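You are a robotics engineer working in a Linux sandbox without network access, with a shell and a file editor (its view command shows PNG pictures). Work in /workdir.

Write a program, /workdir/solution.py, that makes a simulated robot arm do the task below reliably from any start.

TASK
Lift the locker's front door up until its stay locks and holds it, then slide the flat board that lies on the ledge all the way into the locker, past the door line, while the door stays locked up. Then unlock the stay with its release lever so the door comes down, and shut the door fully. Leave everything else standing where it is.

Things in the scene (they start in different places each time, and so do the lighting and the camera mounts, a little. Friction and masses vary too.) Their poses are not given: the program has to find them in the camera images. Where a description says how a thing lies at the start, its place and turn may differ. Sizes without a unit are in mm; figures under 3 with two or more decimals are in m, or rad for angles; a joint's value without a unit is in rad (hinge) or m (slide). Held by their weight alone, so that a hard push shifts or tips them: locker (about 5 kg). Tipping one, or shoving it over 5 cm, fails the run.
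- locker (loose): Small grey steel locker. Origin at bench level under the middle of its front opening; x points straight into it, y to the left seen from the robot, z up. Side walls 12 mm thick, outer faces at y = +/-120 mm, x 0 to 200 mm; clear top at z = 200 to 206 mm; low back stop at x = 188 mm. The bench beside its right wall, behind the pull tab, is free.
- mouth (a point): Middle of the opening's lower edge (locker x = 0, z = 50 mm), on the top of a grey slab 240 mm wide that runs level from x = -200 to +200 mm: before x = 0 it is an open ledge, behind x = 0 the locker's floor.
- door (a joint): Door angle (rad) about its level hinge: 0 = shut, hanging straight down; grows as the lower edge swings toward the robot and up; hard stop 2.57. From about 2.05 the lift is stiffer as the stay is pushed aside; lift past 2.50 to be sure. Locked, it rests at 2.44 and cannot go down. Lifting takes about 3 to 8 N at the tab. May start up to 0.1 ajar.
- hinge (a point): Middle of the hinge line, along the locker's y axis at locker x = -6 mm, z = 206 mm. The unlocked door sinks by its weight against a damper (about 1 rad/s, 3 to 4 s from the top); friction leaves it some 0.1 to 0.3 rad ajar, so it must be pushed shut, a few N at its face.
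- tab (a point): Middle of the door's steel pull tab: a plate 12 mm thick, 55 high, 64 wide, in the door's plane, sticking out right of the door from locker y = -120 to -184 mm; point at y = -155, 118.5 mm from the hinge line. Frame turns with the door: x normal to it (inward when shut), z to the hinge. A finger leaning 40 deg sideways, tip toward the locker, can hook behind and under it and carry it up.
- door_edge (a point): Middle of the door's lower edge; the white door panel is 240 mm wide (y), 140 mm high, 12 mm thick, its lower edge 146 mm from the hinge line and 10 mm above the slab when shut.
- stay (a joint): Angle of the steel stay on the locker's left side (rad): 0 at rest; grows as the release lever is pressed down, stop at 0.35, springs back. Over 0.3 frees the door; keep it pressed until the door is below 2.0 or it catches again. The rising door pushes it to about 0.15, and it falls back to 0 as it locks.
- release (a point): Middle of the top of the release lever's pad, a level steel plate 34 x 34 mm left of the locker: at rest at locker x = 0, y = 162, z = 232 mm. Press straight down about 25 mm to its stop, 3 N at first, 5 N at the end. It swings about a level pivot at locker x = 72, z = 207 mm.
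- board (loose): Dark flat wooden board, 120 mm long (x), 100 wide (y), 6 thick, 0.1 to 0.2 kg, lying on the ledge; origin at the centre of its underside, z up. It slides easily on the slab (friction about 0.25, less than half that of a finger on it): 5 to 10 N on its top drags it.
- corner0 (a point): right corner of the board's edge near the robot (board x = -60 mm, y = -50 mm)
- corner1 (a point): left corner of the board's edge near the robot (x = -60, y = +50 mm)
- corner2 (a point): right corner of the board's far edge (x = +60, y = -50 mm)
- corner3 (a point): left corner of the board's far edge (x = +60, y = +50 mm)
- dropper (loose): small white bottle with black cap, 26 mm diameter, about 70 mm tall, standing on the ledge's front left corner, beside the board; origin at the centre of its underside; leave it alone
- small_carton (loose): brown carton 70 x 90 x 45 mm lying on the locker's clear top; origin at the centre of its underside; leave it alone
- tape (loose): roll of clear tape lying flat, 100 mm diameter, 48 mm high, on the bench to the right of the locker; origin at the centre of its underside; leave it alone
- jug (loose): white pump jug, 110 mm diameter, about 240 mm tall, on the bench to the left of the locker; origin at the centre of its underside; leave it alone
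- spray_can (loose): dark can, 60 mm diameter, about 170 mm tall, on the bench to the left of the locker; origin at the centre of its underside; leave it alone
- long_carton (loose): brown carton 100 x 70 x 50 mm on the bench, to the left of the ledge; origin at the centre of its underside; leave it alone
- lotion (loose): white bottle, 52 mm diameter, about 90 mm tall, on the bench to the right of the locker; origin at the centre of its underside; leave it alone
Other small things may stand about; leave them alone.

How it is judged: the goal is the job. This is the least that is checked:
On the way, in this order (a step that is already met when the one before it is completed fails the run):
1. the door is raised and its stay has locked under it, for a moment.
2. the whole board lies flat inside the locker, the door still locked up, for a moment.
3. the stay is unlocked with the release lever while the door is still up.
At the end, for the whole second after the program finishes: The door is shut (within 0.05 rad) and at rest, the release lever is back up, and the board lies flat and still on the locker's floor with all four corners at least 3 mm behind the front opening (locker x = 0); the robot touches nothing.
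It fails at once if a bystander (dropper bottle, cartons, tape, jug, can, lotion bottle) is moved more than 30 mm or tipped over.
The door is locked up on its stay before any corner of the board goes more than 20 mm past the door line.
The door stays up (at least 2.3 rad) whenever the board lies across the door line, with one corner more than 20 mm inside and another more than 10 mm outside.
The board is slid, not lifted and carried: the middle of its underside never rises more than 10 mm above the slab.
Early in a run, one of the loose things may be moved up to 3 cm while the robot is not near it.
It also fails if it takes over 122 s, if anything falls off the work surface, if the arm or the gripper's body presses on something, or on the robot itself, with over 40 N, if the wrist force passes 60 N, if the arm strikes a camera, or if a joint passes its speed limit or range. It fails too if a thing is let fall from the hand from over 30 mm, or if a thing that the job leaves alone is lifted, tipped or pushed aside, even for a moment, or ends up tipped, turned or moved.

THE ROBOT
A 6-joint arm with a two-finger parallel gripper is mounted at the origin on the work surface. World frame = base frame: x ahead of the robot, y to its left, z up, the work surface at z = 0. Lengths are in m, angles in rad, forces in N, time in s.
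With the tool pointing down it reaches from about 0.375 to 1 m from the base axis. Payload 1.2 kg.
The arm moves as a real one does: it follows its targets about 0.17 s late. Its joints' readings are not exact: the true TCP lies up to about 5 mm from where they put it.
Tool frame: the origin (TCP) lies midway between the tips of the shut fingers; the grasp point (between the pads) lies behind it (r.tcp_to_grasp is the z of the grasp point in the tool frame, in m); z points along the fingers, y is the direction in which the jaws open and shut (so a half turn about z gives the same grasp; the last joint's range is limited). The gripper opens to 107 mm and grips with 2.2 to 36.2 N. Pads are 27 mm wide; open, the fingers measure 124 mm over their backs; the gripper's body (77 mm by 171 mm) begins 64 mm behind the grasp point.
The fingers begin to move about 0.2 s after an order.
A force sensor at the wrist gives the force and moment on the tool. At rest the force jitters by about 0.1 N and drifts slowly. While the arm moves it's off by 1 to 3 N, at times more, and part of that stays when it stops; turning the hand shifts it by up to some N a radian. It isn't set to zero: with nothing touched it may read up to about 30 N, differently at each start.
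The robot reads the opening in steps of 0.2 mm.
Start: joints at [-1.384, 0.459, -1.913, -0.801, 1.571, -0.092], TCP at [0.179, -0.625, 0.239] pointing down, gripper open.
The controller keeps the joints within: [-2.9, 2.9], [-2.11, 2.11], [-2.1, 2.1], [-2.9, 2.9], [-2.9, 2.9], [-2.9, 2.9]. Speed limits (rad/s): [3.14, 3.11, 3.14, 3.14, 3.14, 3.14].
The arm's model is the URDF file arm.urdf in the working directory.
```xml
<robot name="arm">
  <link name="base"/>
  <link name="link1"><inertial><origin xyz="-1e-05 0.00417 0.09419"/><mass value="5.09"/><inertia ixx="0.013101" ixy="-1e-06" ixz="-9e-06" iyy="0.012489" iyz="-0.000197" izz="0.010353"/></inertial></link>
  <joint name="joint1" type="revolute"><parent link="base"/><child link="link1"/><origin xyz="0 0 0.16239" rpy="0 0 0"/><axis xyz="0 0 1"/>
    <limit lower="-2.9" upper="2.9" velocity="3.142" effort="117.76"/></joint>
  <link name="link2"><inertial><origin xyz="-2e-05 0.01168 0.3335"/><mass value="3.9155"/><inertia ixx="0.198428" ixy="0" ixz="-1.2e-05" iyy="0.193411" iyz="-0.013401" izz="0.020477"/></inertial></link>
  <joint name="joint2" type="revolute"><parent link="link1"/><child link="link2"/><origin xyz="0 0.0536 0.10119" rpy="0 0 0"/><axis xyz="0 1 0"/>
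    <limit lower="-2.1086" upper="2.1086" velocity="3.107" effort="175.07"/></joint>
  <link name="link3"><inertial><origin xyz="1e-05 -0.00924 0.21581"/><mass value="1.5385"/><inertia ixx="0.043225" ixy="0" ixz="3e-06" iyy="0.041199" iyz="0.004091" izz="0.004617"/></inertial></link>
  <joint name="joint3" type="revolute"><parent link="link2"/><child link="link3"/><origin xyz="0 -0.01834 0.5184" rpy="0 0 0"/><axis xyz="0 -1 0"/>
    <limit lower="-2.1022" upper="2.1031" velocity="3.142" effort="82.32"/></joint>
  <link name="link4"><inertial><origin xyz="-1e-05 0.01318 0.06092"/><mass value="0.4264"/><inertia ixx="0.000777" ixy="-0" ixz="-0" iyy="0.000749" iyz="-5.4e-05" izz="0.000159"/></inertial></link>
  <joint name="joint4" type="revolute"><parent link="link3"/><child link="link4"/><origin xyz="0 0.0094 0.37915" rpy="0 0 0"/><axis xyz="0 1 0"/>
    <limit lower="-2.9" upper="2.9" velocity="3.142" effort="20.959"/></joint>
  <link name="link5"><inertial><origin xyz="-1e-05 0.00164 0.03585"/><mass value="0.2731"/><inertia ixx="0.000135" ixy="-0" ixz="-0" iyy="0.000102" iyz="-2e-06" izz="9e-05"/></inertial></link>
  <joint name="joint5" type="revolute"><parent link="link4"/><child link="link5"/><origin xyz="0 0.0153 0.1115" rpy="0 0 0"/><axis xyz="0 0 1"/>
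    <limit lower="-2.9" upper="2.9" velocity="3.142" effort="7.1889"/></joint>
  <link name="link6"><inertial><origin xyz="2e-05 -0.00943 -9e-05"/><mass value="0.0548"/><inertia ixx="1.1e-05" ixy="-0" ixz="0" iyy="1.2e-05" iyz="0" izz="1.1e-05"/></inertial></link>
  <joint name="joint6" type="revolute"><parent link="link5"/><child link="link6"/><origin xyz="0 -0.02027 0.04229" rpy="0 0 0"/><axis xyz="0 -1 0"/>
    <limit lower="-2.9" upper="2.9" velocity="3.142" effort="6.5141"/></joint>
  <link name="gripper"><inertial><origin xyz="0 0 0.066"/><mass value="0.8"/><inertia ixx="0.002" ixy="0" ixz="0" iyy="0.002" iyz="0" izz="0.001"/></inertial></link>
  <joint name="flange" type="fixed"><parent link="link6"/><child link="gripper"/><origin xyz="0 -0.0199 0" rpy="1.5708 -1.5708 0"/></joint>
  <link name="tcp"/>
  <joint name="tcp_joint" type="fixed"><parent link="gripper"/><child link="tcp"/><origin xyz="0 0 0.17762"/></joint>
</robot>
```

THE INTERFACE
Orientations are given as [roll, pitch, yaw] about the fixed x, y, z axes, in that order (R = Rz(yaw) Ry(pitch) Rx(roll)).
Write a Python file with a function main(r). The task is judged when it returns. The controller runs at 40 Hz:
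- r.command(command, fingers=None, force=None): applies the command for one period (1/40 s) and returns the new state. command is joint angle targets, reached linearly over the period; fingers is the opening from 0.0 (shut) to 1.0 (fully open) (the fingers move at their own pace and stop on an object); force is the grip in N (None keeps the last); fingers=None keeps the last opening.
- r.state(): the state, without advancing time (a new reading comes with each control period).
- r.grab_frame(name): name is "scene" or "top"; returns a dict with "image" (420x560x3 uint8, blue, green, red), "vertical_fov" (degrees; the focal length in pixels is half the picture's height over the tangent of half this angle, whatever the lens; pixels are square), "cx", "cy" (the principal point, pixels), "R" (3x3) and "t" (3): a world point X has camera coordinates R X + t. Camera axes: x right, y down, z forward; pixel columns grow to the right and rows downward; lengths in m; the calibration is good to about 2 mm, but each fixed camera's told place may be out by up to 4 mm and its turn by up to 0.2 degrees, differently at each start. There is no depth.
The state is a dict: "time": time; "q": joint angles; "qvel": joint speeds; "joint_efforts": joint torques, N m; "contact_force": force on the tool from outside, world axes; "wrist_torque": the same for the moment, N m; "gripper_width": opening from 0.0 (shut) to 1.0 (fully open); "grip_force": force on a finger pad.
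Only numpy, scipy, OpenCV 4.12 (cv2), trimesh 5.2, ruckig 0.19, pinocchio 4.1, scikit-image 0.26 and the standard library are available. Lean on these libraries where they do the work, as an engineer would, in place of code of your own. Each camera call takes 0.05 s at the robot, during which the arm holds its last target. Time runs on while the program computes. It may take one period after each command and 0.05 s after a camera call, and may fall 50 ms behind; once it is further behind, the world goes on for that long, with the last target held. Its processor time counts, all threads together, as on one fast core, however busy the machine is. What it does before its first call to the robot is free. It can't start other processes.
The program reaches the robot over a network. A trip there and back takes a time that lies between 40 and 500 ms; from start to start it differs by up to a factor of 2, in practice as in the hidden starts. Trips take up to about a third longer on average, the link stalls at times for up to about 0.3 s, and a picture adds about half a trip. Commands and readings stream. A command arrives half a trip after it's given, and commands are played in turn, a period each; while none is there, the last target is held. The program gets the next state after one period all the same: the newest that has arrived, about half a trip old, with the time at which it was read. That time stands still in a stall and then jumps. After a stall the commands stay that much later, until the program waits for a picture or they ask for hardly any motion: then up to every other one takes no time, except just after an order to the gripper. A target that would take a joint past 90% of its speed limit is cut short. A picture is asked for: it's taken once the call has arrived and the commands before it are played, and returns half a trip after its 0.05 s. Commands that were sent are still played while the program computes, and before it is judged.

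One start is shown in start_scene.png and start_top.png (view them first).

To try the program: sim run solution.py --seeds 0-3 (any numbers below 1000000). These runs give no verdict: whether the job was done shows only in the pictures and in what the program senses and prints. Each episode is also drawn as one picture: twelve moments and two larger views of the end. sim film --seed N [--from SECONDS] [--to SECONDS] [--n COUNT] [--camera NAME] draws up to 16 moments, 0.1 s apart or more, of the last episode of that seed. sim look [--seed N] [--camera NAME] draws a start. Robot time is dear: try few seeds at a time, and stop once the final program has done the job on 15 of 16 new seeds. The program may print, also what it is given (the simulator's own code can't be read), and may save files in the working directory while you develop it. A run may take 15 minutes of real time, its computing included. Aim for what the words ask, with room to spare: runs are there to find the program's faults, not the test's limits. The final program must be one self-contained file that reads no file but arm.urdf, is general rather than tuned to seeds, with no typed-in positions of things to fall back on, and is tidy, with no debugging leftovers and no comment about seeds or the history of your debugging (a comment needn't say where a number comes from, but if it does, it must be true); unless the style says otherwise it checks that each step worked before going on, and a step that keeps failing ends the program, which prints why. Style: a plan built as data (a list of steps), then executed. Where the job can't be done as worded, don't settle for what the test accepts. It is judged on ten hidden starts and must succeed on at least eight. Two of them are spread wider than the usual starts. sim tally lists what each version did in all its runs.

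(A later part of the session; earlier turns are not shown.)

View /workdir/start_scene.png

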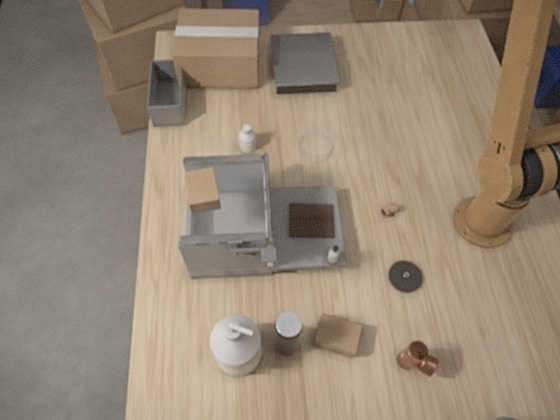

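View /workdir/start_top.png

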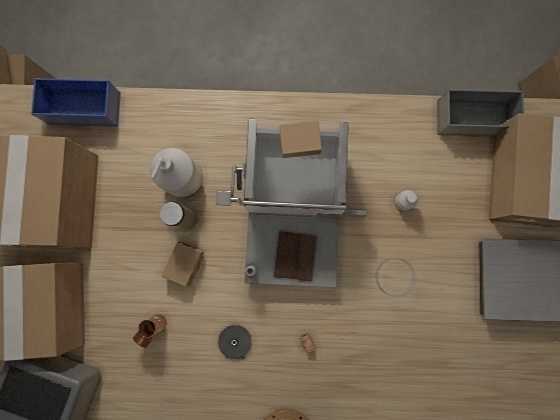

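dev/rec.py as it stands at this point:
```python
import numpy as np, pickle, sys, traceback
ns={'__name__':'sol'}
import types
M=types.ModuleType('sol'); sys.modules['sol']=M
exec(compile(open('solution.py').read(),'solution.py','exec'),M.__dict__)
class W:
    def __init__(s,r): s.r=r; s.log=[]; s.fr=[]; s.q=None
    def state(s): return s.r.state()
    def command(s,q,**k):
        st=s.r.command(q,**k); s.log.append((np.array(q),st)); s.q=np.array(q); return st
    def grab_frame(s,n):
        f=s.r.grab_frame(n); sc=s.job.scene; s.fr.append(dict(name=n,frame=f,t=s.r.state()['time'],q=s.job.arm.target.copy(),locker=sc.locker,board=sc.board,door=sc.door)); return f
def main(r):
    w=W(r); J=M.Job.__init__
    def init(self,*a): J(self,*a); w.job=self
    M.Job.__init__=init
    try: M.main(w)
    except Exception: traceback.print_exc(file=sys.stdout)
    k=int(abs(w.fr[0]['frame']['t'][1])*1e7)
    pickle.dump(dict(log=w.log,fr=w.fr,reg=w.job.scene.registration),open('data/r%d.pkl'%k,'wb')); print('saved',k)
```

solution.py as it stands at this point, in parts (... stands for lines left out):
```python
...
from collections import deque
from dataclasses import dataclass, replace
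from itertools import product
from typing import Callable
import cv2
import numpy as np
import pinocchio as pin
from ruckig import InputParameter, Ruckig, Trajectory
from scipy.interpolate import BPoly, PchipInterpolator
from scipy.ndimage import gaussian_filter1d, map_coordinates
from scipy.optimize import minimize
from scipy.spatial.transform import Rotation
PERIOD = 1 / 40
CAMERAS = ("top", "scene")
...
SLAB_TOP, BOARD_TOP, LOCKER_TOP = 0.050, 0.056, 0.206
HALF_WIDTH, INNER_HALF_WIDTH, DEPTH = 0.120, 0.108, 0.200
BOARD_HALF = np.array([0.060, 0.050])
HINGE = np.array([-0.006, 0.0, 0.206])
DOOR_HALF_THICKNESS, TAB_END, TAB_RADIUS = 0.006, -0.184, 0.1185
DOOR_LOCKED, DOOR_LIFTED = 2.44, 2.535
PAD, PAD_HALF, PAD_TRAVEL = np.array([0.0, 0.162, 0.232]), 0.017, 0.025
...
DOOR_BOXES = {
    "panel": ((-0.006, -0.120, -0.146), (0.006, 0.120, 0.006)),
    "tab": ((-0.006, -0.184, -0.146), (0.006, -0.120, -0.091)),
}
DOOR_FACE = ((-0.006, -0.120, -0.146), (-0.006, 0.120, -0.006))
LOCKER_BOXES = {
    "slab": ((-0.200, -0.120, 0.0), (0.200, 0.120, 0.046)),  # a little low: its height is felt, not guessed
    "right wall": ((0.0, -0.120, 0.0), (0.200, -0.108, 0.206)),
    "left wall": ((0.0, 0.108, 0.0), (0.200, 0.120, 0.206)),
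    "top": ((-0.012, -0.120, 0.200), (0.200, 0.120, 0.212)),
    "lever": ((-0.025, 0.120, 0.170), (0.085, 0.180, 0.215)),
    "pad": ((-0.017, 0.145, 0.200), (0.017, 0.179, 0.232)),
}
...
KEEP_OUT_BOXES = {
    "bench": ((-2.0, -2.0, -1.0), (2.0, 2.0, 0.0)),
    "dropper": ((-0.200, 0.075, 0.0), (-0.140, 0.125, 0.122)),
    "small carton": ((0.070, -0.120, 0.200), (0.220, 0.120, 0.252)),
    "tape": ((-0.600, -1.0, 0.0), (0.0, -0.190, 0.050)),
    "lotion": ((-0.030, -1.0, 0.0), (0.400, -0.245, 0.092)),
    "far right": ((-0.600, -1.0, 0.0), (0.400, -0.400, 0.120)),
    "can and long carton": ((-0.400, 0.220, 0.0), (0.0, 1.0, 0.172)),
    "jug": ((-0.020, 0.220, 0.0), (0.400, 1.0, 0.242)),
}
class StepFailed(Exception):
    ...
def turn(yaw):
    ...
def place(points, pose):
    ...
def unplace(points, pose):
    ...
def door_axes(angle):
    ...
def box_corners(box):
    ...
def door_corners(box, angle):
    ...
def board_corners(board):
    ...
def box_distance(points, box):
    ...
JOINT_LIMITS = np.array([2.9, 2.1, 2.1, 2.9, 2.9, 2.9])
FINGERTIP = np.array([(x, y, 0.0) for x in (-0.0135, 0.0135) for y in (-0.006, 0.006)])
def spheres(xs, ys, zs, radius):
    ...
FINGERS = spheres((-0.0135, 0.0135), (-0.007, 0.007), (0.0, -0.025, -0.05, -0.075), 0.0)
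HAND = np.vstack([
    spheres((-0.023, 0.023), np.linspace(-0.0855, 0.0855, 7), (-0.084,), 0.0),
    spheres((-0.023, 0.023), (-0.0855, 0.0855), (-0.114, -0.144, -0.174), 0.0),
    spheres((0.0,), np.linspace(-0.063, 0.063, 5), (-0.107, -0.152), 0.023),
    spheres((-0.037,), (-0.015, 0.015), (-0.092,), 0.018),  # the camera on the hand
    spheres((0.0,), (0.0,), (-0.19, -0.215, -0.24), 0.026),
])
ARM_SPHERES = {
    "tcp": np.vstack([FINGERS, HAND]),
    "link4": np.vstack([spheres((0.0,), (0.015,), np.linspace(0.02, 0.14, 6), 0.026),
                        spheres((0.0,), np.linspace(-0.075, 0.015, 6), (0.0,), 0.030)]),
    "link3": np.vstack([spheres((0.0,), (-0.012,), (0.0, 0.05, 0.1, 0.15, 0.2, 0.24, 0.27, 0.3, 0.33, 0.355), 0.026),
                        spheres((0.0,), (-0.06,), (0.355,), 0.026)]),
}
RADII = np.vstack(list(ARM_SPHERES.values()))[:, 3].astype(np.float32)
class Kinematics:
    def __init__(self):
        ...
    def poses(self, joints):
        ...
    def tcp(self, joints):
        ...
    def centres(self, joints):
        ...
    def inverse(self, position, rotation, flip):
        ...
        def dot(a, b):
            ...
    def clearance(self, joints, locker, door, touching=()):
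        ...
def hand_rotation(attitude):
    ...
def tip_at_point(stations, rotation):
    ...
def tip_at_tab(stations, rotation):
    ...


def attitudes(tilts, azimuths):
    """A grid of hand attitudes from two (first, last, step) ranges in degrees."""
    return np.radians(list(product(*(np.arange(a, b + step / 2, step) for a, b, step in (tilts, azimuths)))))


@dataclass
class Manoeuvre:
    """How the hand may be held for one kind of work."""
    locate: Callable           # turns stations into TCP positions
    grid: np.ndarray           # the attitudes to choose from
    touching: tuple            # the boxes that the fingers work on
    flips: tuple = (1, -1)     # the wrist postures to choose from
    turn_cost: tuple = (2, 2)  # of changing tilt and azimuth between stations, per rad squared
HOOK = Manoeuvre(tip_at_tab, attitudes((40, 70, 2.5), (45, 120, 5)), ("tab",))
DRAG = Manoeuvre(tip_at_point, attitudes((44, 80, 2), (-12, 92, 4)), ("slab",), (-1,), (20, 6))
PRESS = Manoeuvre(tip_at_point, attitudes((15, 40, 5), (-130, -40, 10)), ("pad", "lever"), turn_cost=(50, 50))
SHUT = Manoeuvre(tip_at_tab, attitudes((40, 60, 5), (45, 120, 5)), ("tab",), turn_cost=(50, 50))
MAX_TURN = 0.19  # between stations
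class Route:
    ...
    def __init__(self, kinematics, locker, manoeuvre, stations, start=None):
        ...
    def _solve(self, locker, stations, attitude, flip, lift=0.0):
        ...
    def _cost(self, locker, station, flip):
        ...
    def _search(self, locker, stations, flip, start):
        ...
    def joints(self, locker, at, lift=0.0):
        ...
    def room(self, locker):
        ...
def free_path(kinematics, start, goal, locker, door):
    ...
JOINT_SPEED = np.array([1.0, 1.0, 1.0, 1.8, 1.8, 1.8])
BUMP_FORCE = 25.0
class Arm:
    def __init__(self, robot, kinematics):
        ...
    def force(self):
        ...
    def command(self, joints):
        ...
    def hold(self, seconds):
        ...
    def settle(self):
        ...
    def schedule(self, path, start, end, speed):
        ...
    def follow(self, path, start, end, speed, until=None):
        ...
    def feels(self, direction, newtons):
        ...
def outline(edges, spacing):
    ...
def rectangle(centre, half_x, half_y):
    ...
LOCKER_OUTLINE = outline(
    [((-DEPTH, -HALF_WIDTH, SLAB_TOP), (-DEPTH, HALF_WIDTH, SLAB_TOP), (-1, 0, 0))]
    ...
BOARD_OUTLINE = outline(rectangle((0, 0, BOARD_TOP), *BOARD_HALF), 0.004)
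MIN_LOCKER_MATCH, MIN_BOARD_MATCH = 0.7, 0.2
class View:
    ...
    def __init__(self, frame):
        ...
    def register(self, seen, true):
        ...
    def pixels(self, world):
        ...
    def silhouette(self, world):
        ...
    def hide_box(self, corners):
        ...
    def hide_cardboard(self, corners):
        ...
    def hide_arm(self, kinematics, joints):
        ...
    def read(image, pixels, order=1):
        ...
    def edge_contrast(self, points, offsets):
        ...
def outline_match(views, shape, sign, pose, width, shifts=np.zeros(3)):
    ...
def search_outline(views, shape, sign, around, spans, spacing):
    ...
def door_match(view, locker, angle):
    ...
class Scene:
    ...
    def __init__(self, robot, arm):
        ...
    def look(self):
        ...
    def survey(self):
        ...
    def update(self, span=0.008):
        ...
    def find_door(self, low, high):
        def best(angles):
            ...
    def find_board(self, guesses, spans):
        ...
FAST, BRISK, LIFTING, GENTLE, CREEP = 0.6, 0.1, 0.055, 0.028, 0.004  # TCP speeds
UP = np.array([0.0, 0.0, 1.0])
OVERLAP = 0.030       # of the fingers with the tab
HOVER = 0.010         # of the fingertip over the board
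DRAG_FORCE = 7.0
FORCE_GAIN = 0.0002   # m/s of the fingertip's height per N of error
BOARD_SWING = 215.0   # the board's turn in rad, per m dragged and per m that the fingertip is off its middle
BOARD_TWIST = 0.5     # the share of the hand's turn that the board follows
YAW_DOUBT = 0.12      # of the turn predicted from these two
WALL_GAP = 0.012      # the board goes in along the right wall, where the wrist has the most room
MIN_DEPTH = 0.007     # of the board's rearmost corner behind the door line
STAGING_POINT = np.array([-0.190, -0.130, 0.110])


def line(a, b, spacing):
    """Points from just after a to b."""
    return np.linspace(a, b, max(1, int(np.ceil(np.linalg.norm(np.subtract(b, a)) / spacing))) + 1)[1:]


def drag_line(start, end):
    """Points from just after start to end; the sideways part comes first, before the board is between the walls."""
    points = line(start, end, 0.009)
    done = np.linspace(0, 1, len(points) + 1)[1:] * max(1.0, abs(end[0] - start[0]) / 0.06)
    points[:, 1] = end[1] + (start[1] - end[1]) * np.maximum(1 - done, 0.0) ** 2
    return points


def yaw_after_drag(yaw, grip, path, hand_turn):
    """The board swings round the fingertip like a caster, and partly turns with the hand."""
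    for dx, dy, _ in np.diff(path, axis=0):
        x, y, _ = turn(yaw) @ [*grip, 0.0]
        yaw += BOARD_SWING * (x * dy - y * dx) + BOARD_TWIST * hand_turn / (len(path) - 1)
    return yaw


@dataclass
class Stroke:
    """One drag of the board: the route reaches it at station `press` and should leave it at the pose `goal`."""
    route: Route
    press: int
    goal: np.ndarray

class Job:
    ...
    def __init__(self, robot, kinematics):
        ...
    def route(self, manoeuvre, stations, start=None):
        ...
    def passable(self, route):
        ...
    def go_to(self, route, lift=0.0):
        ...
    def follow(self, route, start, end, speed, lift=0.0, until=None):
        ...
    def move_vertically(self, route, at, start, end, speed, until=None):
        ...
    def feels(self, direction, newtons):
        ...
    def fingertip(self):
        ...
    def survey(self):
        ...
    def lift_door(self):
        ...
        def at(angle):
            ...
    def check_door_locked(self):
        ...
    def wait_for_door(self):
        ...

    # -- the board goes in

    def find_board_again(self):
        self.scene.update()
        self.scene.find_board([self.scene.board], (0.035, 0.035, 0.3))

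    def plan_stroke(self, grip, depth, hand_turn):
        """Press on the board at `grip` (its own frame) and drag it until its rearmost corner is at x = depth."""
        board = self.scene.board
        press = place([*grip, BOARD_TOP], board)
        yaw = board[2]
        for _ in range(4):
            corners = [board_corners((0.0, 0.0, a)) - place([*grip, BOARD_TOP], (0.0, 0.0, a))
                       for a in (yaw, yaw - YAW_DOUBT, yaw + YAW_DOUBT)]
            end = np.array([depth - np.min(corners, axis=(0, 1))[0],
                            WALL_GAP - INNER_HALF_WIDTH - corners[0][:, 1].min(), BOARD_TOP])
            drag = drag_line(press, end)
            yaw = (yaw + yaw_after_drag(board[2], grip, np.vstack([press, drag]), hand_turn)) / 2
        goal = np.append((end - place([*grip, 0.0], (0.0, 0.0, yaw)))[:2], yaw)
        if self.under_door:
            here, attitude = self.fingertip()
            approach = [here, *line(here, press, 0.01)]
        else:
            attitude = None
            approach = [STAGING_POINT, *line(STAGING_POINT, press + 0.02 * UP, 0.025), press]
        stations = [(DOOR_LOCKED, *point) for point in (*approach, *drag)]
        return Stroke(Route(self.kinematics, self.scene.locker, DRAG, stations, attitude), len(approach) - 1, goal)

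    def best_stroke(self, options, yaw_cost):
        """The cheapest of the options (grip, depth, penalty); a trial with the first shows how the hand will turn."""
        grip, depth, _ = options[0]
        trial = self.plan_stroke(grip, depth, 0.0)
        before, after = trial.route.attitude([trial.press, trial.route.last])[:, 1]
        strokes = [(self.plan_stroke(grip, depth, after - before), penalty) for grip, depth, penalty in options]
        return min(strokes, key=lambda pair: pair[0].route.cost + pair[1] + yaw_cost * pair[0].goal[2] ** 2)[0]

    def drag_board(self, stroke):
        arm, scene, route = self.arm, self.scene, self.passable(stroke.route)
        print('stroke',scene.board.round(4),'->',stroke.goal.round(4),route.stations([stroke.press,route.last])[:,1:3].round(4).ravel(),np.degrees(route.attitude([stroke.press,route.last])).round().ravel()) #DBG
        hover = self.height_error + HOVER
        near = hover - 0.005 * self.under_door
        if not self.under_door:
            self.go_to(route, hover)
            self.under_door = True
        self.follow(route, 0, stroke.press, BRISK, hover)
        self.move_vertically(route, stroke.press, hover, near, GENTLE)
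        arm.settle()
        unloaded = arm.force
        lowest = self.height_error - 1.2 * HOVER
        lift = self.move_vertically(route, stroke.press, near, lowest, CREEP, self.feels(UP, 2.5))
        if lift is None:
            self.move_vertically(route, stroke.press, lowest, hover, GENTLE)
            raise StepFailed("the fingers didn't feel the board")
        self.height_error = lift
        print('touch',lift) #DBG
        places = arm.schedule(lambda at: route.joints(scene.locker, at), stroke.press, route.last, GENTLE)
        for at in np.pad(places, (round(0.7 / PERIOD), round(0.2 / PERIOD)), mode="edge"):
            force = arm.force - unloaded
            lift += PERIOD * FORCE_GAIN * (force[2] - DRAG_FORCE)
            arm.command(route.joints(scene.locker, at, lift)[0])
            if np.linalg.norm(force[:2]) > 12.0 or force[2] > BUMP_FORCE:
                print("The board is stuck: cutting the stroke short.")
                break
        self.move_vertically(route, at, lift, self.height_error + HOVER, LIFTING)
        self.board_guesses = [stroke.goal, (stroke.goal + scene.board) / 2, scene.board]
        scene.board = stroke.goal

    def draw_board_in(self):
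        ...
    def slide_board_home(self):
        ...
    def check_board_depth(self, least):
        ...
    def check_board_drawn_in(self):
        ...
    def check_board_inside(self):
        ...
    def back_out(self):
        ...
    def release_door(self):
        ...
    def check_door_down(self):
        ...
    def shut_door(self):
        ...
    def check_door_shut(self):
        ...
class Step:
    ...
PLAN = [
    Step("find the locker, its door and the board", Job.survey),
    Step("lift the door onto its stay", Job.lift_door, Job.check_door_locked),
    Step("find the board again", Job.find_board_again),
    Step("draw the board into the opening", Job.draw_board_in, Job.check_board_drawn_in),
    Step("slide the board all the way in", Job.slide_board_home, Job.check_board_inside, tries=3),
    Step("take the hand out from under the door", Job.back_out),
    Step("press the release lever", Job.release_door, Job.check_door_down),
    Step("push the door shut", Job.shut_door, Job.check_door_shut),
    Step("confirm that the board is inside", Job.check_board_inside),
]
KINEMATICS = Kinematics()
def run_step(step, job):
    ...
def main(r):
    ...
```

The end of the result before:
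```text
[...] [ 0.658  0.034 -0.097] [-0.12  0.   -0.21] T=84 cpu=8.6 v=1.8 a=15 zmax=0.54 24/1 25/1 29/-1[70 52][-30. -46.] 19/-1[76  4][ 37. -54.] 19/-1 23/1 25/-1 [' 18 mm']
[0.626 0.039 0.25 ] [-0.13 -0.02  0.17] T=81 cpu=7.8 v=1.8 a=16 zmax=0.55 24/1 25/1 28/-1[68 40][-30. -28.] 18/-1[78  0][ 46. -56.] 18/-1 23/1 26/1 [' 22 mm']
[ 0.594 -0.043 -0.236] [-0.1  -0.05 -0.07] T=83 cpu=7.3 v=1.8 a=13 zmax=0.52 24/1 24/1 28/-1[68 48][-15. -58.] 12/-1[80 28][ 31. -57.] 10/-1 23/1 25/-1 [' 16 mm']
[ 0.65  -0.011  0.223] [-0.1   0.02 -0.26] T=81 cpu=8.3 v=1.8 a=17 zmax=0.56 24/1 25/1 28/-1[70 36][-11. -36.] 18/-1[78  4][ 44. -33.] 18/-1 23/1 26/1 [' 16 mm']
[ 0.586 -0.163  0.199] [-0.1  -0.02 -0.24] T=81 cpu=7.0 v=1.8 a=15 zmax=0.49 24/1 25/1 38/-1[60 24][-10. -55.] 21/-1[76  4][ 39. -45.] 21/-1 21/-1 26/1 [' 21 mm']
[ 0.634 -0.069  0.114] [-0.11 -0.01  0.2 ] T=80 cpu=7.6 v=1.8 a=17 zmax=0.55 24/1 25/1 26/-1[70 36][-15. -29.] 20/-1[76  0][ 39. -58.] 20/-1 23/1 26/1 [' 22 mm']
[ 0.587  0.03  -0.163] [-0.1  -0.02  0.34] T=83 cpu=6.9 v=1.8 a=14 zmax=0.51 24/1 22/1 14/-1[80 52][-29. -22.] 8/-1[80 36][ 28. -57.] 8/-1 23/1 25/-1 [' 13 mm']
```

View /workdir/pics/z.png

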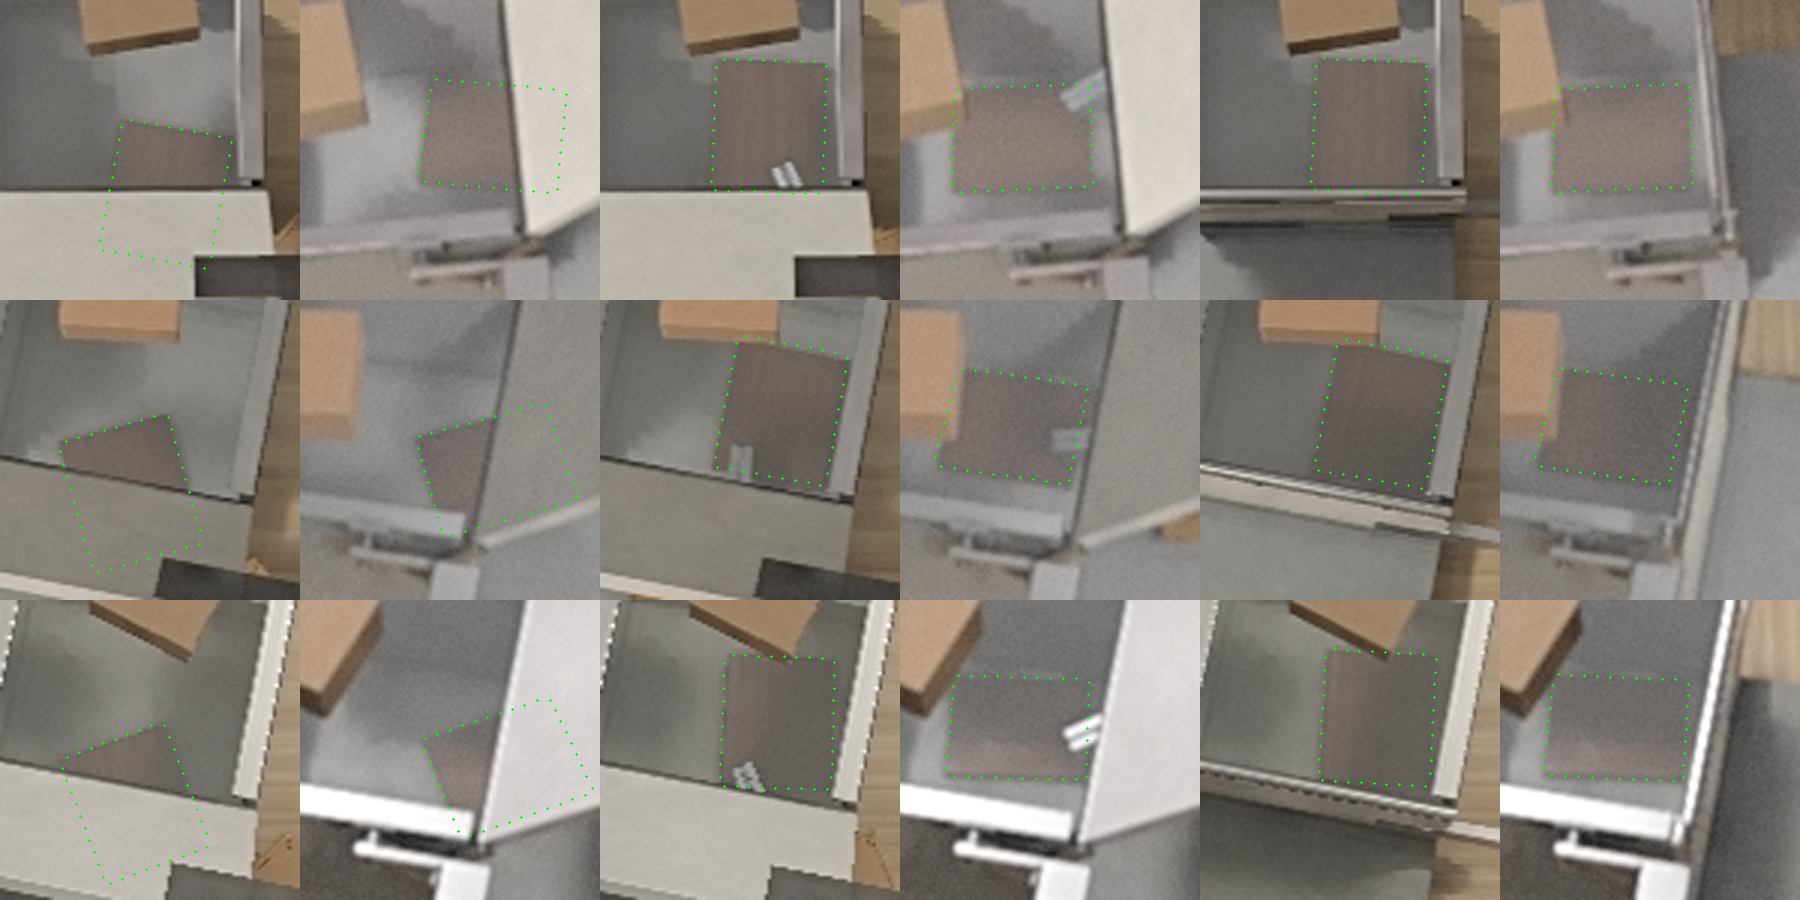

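```bash
cd /workdir; python3 - <<'E'
s=open('solution.py').read()
def rep(a,b):
    global s
    assert a in s,a
    s=s.replace(a,b)
rep("0.7, 0.2\n","0.7, 0.12\n")
a=s.index("    def plan_stroke(");b=s.index("    def drag_board(")
s=s[:a]+'''    def stroke(self, path, goal):
        """Plan the way to a drag's path and along it."""
        if self.under_door:
            here, attitude = self.fingertip()
            approach = [here, *line(here, path[0], 0.01)[:-1]]
        else:
            attitude = None
            approach = [STAGING_POINT, *line(STAGING_POINT, path[0] + 0.02 * UP, 0.025)]
        stations = [(DOOR_LOCKED, *point) for point in (*approach, *path)]
        return Stroke(Route(self.kinematics, self.scene.locker, DRAG, stations, attitude), len(approach), goal)

    def best_stroke(self, options, yaw_cost):
        """The cheapest of the options (grip, depth, penalty); a trial with the first shows how the hand will turn."""
        trial = self.stroke(*plan_drag(self.scene.board, *options[0][:2], hand_turn=0.0))
        before, after = trial.route.attitude([trial.press, trial.route.last])[:, 1]
        drags = []
        for grip, depth, penalty in options:
            path, goal = plan_drag(self.scene.board, grip, depth, after - before)
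            drags.append((penalty + yaw_cost * goal[2] ** 2, path, goal))
        best, least = trial, np.inf
        for cost, path, goal in sorted(drags, key=lambda drag: drag[0]):
            if cost + 0.5 * min(trial.route.cost, 3.0) > least:
                break
            stroke = self.stroke(path, goal)
            if cost + stroke.route.cost < least:
                best, least = stroke, cost + stroke.route.cost
        return best

'''+s[b:]
a=s.index("def drag_line(");b=s.index("@dataclass\nclass Stroke")
s=s[:a]+'''def drag_path(start, end):
    """Points from start to end; the sideways part comes first, before the board is between the walls."""
    points = np.vstack([start, line(start, end, 0.009)])
    done = np.linspace(0, 1, len(points)) * max(1.0, abs(end[0] - start[0]) / 0.06)
    points[:, 1] = end[1] + (start[1] - end[1]) * np.maximum(1 - done, 0.0) ** 2
    return points


def yaw_after_drag(yaw, grip, path, hand_turn):
    """The board swings round the fingertip like a caster, and partly turns with the hand."""
    for dx, dy, _ in np.diff(path, axis=0):
        x, y, _ = turn(yaw) @ grip
        yaw += BOARD_SWING * (x * dy - y * dx) + BOARD_TWIST * hand_turn / (len(path) - 1)
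    return yaw


def plan_drag(board, grip, depth, hand_turn):
    """The fingertip's path, and the board's pose after it, that bring its rearmost corner to x = depth.

    `grip` is the point of the board, in its own frame, that the fingertip presses on.
    """
    grip = np.array([*grip, BOARD_TOP])
    from_grip = board_corners(np.zeros(3)) - grip
    yaw = board[2]
    for _ in range(4):
        rear = min((from_grip @ turn(yaw + doubt).T)[:, 0].min() for doubt in (-YAW_DOUBT, YAW_DOUBT))
        right = (from_grip @ turn(yaw).T)[:, 1].min()
        path = drag_path(place(grip, board), (depth - rear, WALL_GAP - INNER_HALF_WIDTH - right, BOARD_TOP))
        yaw = (yaw + yaw_after_drag(board[2], grip, path, hand_turn)) / 2
    return path, np.append((path[-1] - turn(yaw) @ grip)[:2], yaw)


'''+s[b:]
open('solution.py','w').write(s)
E
OMP_NUM_THREADS=1 python3 dev/dry.py 12; sim run dev/rec.py --seeds 4-7
```

```text
[ 0.639  0.063 -0.187] [-0.1   0.02  0.31] T=88 cpu=3.3 v=1.8 a=14 zmax=0.53 24/1 22/1 10/-1[76 36][-15. -21.] 14/-1[78 12][ 38. -57.] 16/-1 23/1 24/-1 [' 21 mm']
[ 0.603  0.039 -0.184] [-0.09  0.01  0.  ] T=83 cpu=3.2 v=1.8 a=15 zmax=0.49 23/1 22/1 20/-1[76 52][-13. -43.] 7/-1[80 32][ 36. -57.] 7/-1 23/1 26/-1 [' 17 mm']
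[ 0.59  0.15 -0.2 ] [-0.11  0.   -0.2 ] T=82 cpu=4.3 v=1.8 a=24 zmax=0.52 11/-1 28/-1 18/-1[68 60][-16. -54.] -3/-1[74 52][ 41. -68.] -3/-1 23/1 26/-1 [' 11 mm']
[ 0.59  0.07 -0.2 ] [-0.11  0.    0.2 ] T=83 cpu=4.1 v=1.8 a=15 zmax=0.51 20/1 19/1 15/-1[80 56][-15. -36.] -0/-1[80 40][ 34. -57.] -0/-1 23/1 26/-1 [' 12 mm']
[ 0.631 -0.087 -0.248] [-0.13  0.01  0.29] T=86 cpu=2.7 v=1.8 a=15 zmax=0.52 24/1 25/1 20/-1[74 36][-33. -12.] 18/-1[78  8][ 47. -56.] 18/-1 23/1 25/-1 [' 21 mm']
[0.629 0.087 0.024] [-0.09  0.01 -0.35] T=84 cpu=2.1 v=1.8 a=15 zmax=0.52 24/1 25/1 26/-1[70 48][-11. -55.] 18/-1[78  8][ 46. -56.] 18/-1 23/1 25/-1 [' 22 mm']
[ 0.649 -0.177  0.124] [-0.12  0.02  0.03] T=83 cpu=1.6 v=1.8 a=18 zmax=0.58 24/1 25/1 23/-1[62 32][-28. -22.] 19/-1[76  0][ 42. -57.] 19/-1 23/1 26/1 [' 22 mm']
[ 0.604 -0.029 -0.255] [-0.13  0.    0.1 ] T=84 cpu=2.4 v=1.8 a=16 zmax=0.52 24/1 22/1 18/-1[76 52][-15. -37.] 8/-1[80 28][ 39. -69.] 8/-1 23/1 25/-1 [' 17 mm']
[ 0.629 -0.044  0.268] [-0.09  0.    0.11] T=80 cpu=1.8 v=1.8 a=17 zmax=0.56 24/1 25/1 30/-1[68 32][-16. -29.] 18/-1[78  0][ 46. -56.] 18/-1 23/1 26/1 [' 21 mm']
[ 0.635 -0.042 -0.197] [-0.1  -0.01 -0.13] T=83 cpu=1.8 v=1.8 a=15 zmax=0.52 24/1 25/1 25/-1[72 52][-26. -39.] 18/-1[78  4][ 45. -69.] 18/-1 23/1 25/-1 [' 21 mm']
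[0.619 0.148 0.234] [-0.12 -0.01 -0.12] T=81 cpu=1.9 v=1.8 a=19 zmax=0.53 24/1 25/1 25/-1[72 44][-13. -41.] 18/-1[78  0][ 50. -68.] 18/-1 23/1 26/1 [' 20 mm']
[ 0.628 -0.062 -0.059] [-0.09 -0.04  0.09] T=80 cpu=2.2 v=1.8 a=15 zmax=0.53 24/1 25/1 30/-1[70 44][-28. -37.] 18/-1[78  0][ 51. -68.] 18/-1 23/1 26/1 [' 21 mm']
seed 4: ran (94.37 s, 3.38 s of it while the program computed)
  peaks (forces smoothed over 0.04 s; joint_speed as a share of its limit): {'wrist_N': 14.13, 'joint_speed': 0.57}
  printed:
      1.2 s  done: find the locker, its door and the board
          [ 0.6513  0.044  -0.1724] [-0.1152 -0.0568  0.0345] 0.088
    room 24.1 1
    door at nearly 2.4640000000000004
    room 23.7 1
     19.5 s  done: lift the door onto its stay
          [ 0.6517  0.0445 -0.1735] [-0.1152 -0.0568  0.0345] 2.444
     20.3 s  done: find the board again
          [ 0.6519  0.0446 -0.1731] [-0.115  -0.0573  0.0408] 2.444
    room 19.1 -1
    stroke [-0.115  -0.0573  0.0408] -> [ 0.0054 -0.0411 -0.1096] [-0.133  -0.058  -0.0125 -0.0391] [64. 60. 74. 28.]
    touch 0.001193885698946389
     39.1 s  done: draw the board into the opening
          [ 0.6494  0.0451 -0.1829] [ 0.0049 -0.0427 -0.254 ] 2.444
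    room 15.2 -1
    stroke [ 0.0049 -0.0427 -0.254 ] -> [ 0.0886 -0.0306 -1.0254] [-0.0437 -0.0549  0.0452 -0.0054] [74. 38. 80.  8.]
    touch 0.001779490016118115
    Try 1 of 3 to slide the board all the way in failed: the board's rearmost corner is only at x = 7 mm.
    room 15.2 -1
    stroke [ 0.0838 -0.0288 -0.8506] -> [ 0.0883 -0.0197 -1.0392] [ 0.0367 -0.0115  0.0453  0.006 ] [79.  8. 80. 12.]
    touch 0.0021657965617204763
     59.5 s  done: slide the board all the way in
          [ 0.6509  0.0446 -0.1799] [ 0.0872 -0.0211 -1.0346] 2.444
    room 15.2 -1
     63.5 s  done: take the hand out from under the door
          [ 0.6509  0.0446 -0.1799] [ 0.0872 -0.0211 -1.0346] 2.444
    room 22.6 1
    pad stop 3.559838457947759
     78.4 s  done: press the release lever
          [ 0.6517  0.0448 -0.1747] [ 0.0872 -0.0211 -1.0346] 0.172
    room 24.7 -1
    door stop 3.621282410621663
     92.0 s  done: push the door shut
          [ 0.6513  0.0444 -0.1787] [ 0.0872 -0.0211 -1.0346] -0.008
     92.9 s  done: confirm that the board is inside
          [ 0.6515  0.0445 -0.1785] [ 0.0866 -0.0223 -1.0271] -0.008
    Finished: door at -0.008 rad, board 13 mm behind the door line.
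    saved 6144023
seed 5: ran (95.05 s, 3.94 s of it while the program computed)
  peaks (forces smoothed over 0.04 s; joint_speed as a share of its limit): {'wrist_N': 15.15, 'joint_speed': 0.57}
  printed:
      1.4 s  done: find the locker, its door and the board
          [ 0.6262  0.1481 -0.0789] [-0.1168 -0.011  -0.0586] 0.06
    room 24.1 1
    door at nearly 2.4800000000000004
    room 21.8 1
     19.9 s  done: lift the door onto its stay
          [ 0.6262  0.1482 -0.0797] [-0.1168 -0.011  -0.0586] 2.42
     20.9 s  done: find the board again
          [ 0.6261  0.1481 -0.079 ] [-0.1172 -0.0091 -0.0286] 2.42
    room 19.1 -1
    stroke [-0.1172 -0.0091 -0.0286] -> [ 0.0073 -0.0383  0.1403] [-0.1492 -0.0082 -0.0244 -0.0427] [64. 75. 72. 56.]
    touch 0.001193885698946284
     39.9 s  done: draw the board into the opening
          [ 0.6265  0.1481 -0.0785] [ 0.0075 -0.0439 -0.0391] 2.42
    room 15.2 -1
    stroke [ 0.0075 -0.0439 -0.0391] -> [ 0.0861 -0.041   0.0933] [-0.0374 -0.0661  0.0446 -0.069 ] [70. 53. 80. 12.]
    touch 0.0017794900161179252
    Try 1 of 3 to slide the board all the way in failed: the board's rearmost corner is only at x = -0 mm.
    room 13.7 -1
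    stroke [ 0.0721 -0.0343  0.3152] -> [ 0.0882 -0.0323  0.2587] [ 0.0228 -0.0251  0.0395 -0.0204] [78.  4. 80.  4.]
    touch 0.001966498790150678
     61.7 s  done: slide the board all the way in
          [ 0.6266  0.1483 -0.0792] [ 0.0879 -0.0336  0.2692] 2.42
    room 13.7 -1
     65.9 s  done: take the hand out from under the door
          [ 0.6266  0.1483 -0.0792] [ 0.0879 -0.0336  0.2692] 2.42
    room 22.6 1
    pad stop 3.487962438864552
     80.6 s  done: press the release lever
          [ 0.6266  0.1489 -0.0772] [ 0.0879 -0.0336  0.2692] 0.2
    room 26.3 -1
    door stop 3.2317836238294717
     92.5 s  done: push the door shut
          [ 0.6261  0.148  -0.0783] [ 0.0879 -0.0336  0.2692] 0.008
     93.5 s  done: confirm that the board is inside
          [ 0.6261  0.148  -0.0783] [ 0.0893 -0.0331  0.2498] 0.008
    Finished: door at 0.008 rad, board 19 mm behind the door line.
    saved 5990668
seed 6: ran (82.08 s, 2.67 s of it while the program computed)
  peaks (forces smoothed over 0.04 s; joint_speed as a share of its limit): {'wrist_N': 16.45, 'joint_speed': 0.58}
  printed:
      1.3 s  done: find the locker, its door and the board
          [ 0.5989 -0.0674 -0.0496] [-0.1082  0.0129  0.2477] 0.028
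    room 24.1 1
    door at nearly 2.4880000000000004
    room 25.2 1
     18.7 s  done: lift the door onto its stay
          [ 0.5986 -0.0668 -0.052 ] [-0.1082  0.0129  0.2477] 2.448
     19.5 s  done: find the board again
          [ 0.5986 -0.0668 -0.0527] [-0.1093  0.0113  0.239 ] 2.448
    room 22.5 -1
    stroke [-0.1093  0.0113  0.239 ] -> [ 0.0043 -0.0462 -0.0128] [-0.1325  0.0304 -0.0134 -0.022 ] [60. 48. 74. 28.]
    touch 0.000994441544496525
     39.2 s  done: draw the board into the opening
          [ 0.5973 -0.0661 -0.0589] [ 0.0022 -0.049  -0.1628] 2.448
    room 18.2 -1
    stroke [ 0.0022 -0.049  -0.1628] -> [ 0.0915 -0.0343 -0.5073] [-0.0451 -0.0655  0.0414 -0.0339] [70. 28. 78. 12.]
    touch 0.0013807480900989949
     50.5 s  done: slide the board all the way in
          [ 0.5984 -0.0668 -0.0542] [ 0.0869 -0.0246 -0.2993] 2.448
    room 18.2 -1
     54.1 s  done: take the hand out from under the door
          [ 0.5984 -0.0668 -0.0542] [ 0.0869 -0.0246 -0.2993] 2.448
    room 22.6 1
    pad stop 3.5360212976060996
     68.5 s  done: press the release lever
          [ 0.5993 -0.0669 -0.0516] [ 0.0869 -0.0246 -0.2993] 0.16
    room 26.0 1
    door stop 3.3639395751519627
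     79.8 s  done: push the door shut
          [ 0.599  -0.0672 -0.0509] [ 0.0869 -0.0246 -0.2993] -0.008
     80.6 s  done: confirm that the board is inside
          [ 0.599  -0.0672 -0.0511] [ 0.0865 -0.0243 -0.299 ] -0.008
    Finished: door at -0.008 rad, board 14 mm behind the door line.
    saved 6123706
seed 7: ran (94.0 s, 3.3 s of it while the program computed)
  peaks (forces smoothed over 0.04 s; joint_speed as a share of its limit): {'wrist_N': 13.8, 'joint_speed': 0.58}
  printed:
      1.1 s  done: find the locker, its door and the board
          [ 0.6037 -0.0643 -0.1135] [-1.021e-01  2.000e-04  3.122e-01] 0.0
    room 24.1 1
    door at nearly 2.4520000000000004
    room 25.2 1
     19.2 s  done: lift the door onto its stay
          [ 0.6042 -0.0641 -0.1143] [-1.021e-01  2.000e-04  3.122e-01] 2.428
     20.0 s  done: find the board again
          [ 0.6041 -0.064  -0.1145] [-0.1017  0.0004  0.3124] 2.428
    room 14.0 -1
    stroke [-0.1017  0.0004  0.3124] -> [ 0.002  -0.0406  0.0917] [-0.142   0.021  -0.0328 -0.0117] [62. 52. 76. 40.]
    touch 0.0008947194672717981
     39.1 s  done: draw the board into the opening
          [ 0.6021 -0.0633 -0.1227] [ 0.0064 -0.0439  0.1339] 2.428
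    room 11.5 -1
    stroke [ 0.0064 -0.0439  0.1339] -> [ 0.0863 -0.041   0.0853] [-0.0356 -0.0616  0.0435 -0.0567] [68. 41. 78. 12.]
    touch 0.0016796215560129007
    Try 1 of 3 to slide the board all the way in failed: the board's rearmost corner is only at x = 3 mm.
    room 17.8 -1
    stroke [ 0.0749 -0.0312  0.3063] -> [ 0.0908 -0.0328  0.248 ] [ 0.033  -0.0445  0.0481 -0.0436] [78. 15. 78.  8.]
    touch 0.001866630330045839
     60.2 s  done: slide the board all the way in
          [ 0.6049 -0.0643 -0.1115] [ 0.0916 -0.0306  0.2642] 2.428
    room 17.6 -1
     64.0 s  done: take the hand out from under the door
          [ 0.6049 -0.0643 -0.1115] [ 0.0916 -0.0306  0.2642] 2.428
    room 22.6 1
    pad stop 3.5503283447080154
     78.5 s  done: press the release lever
          [ 0.6035 -0.0641 -0.1127] [ 0.0916 -0.0306  0.2642] 0.148
    room 24.5 -1
    door stop 3.597508176668736
     91.8 s  done: push the door shut
          [ 0.6041 -0.0646 -0.1104] [ 0.0916 -0.0306  0.2642] 0.0
     92.5 s  done: confirm that the board is inside
          [ 0.6041 -0.0647 -0.1103] [ 0.0928 -0.0308  0.2475] 0.0
    Finished: door at 0.000 rad, board 22 mm behind the door line.
    saved 6069633
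seed 4 drawn, picture: /workdir/pics/film_25_4.png
seed 5 drawn, picture: /workdir/pics/film_25_5.png
seed 6 drawn, picture: /workdir/pics/film_25_6.png
seed 7 drawn, picture: /workdir/pics/film_25_7.png
4 run
```

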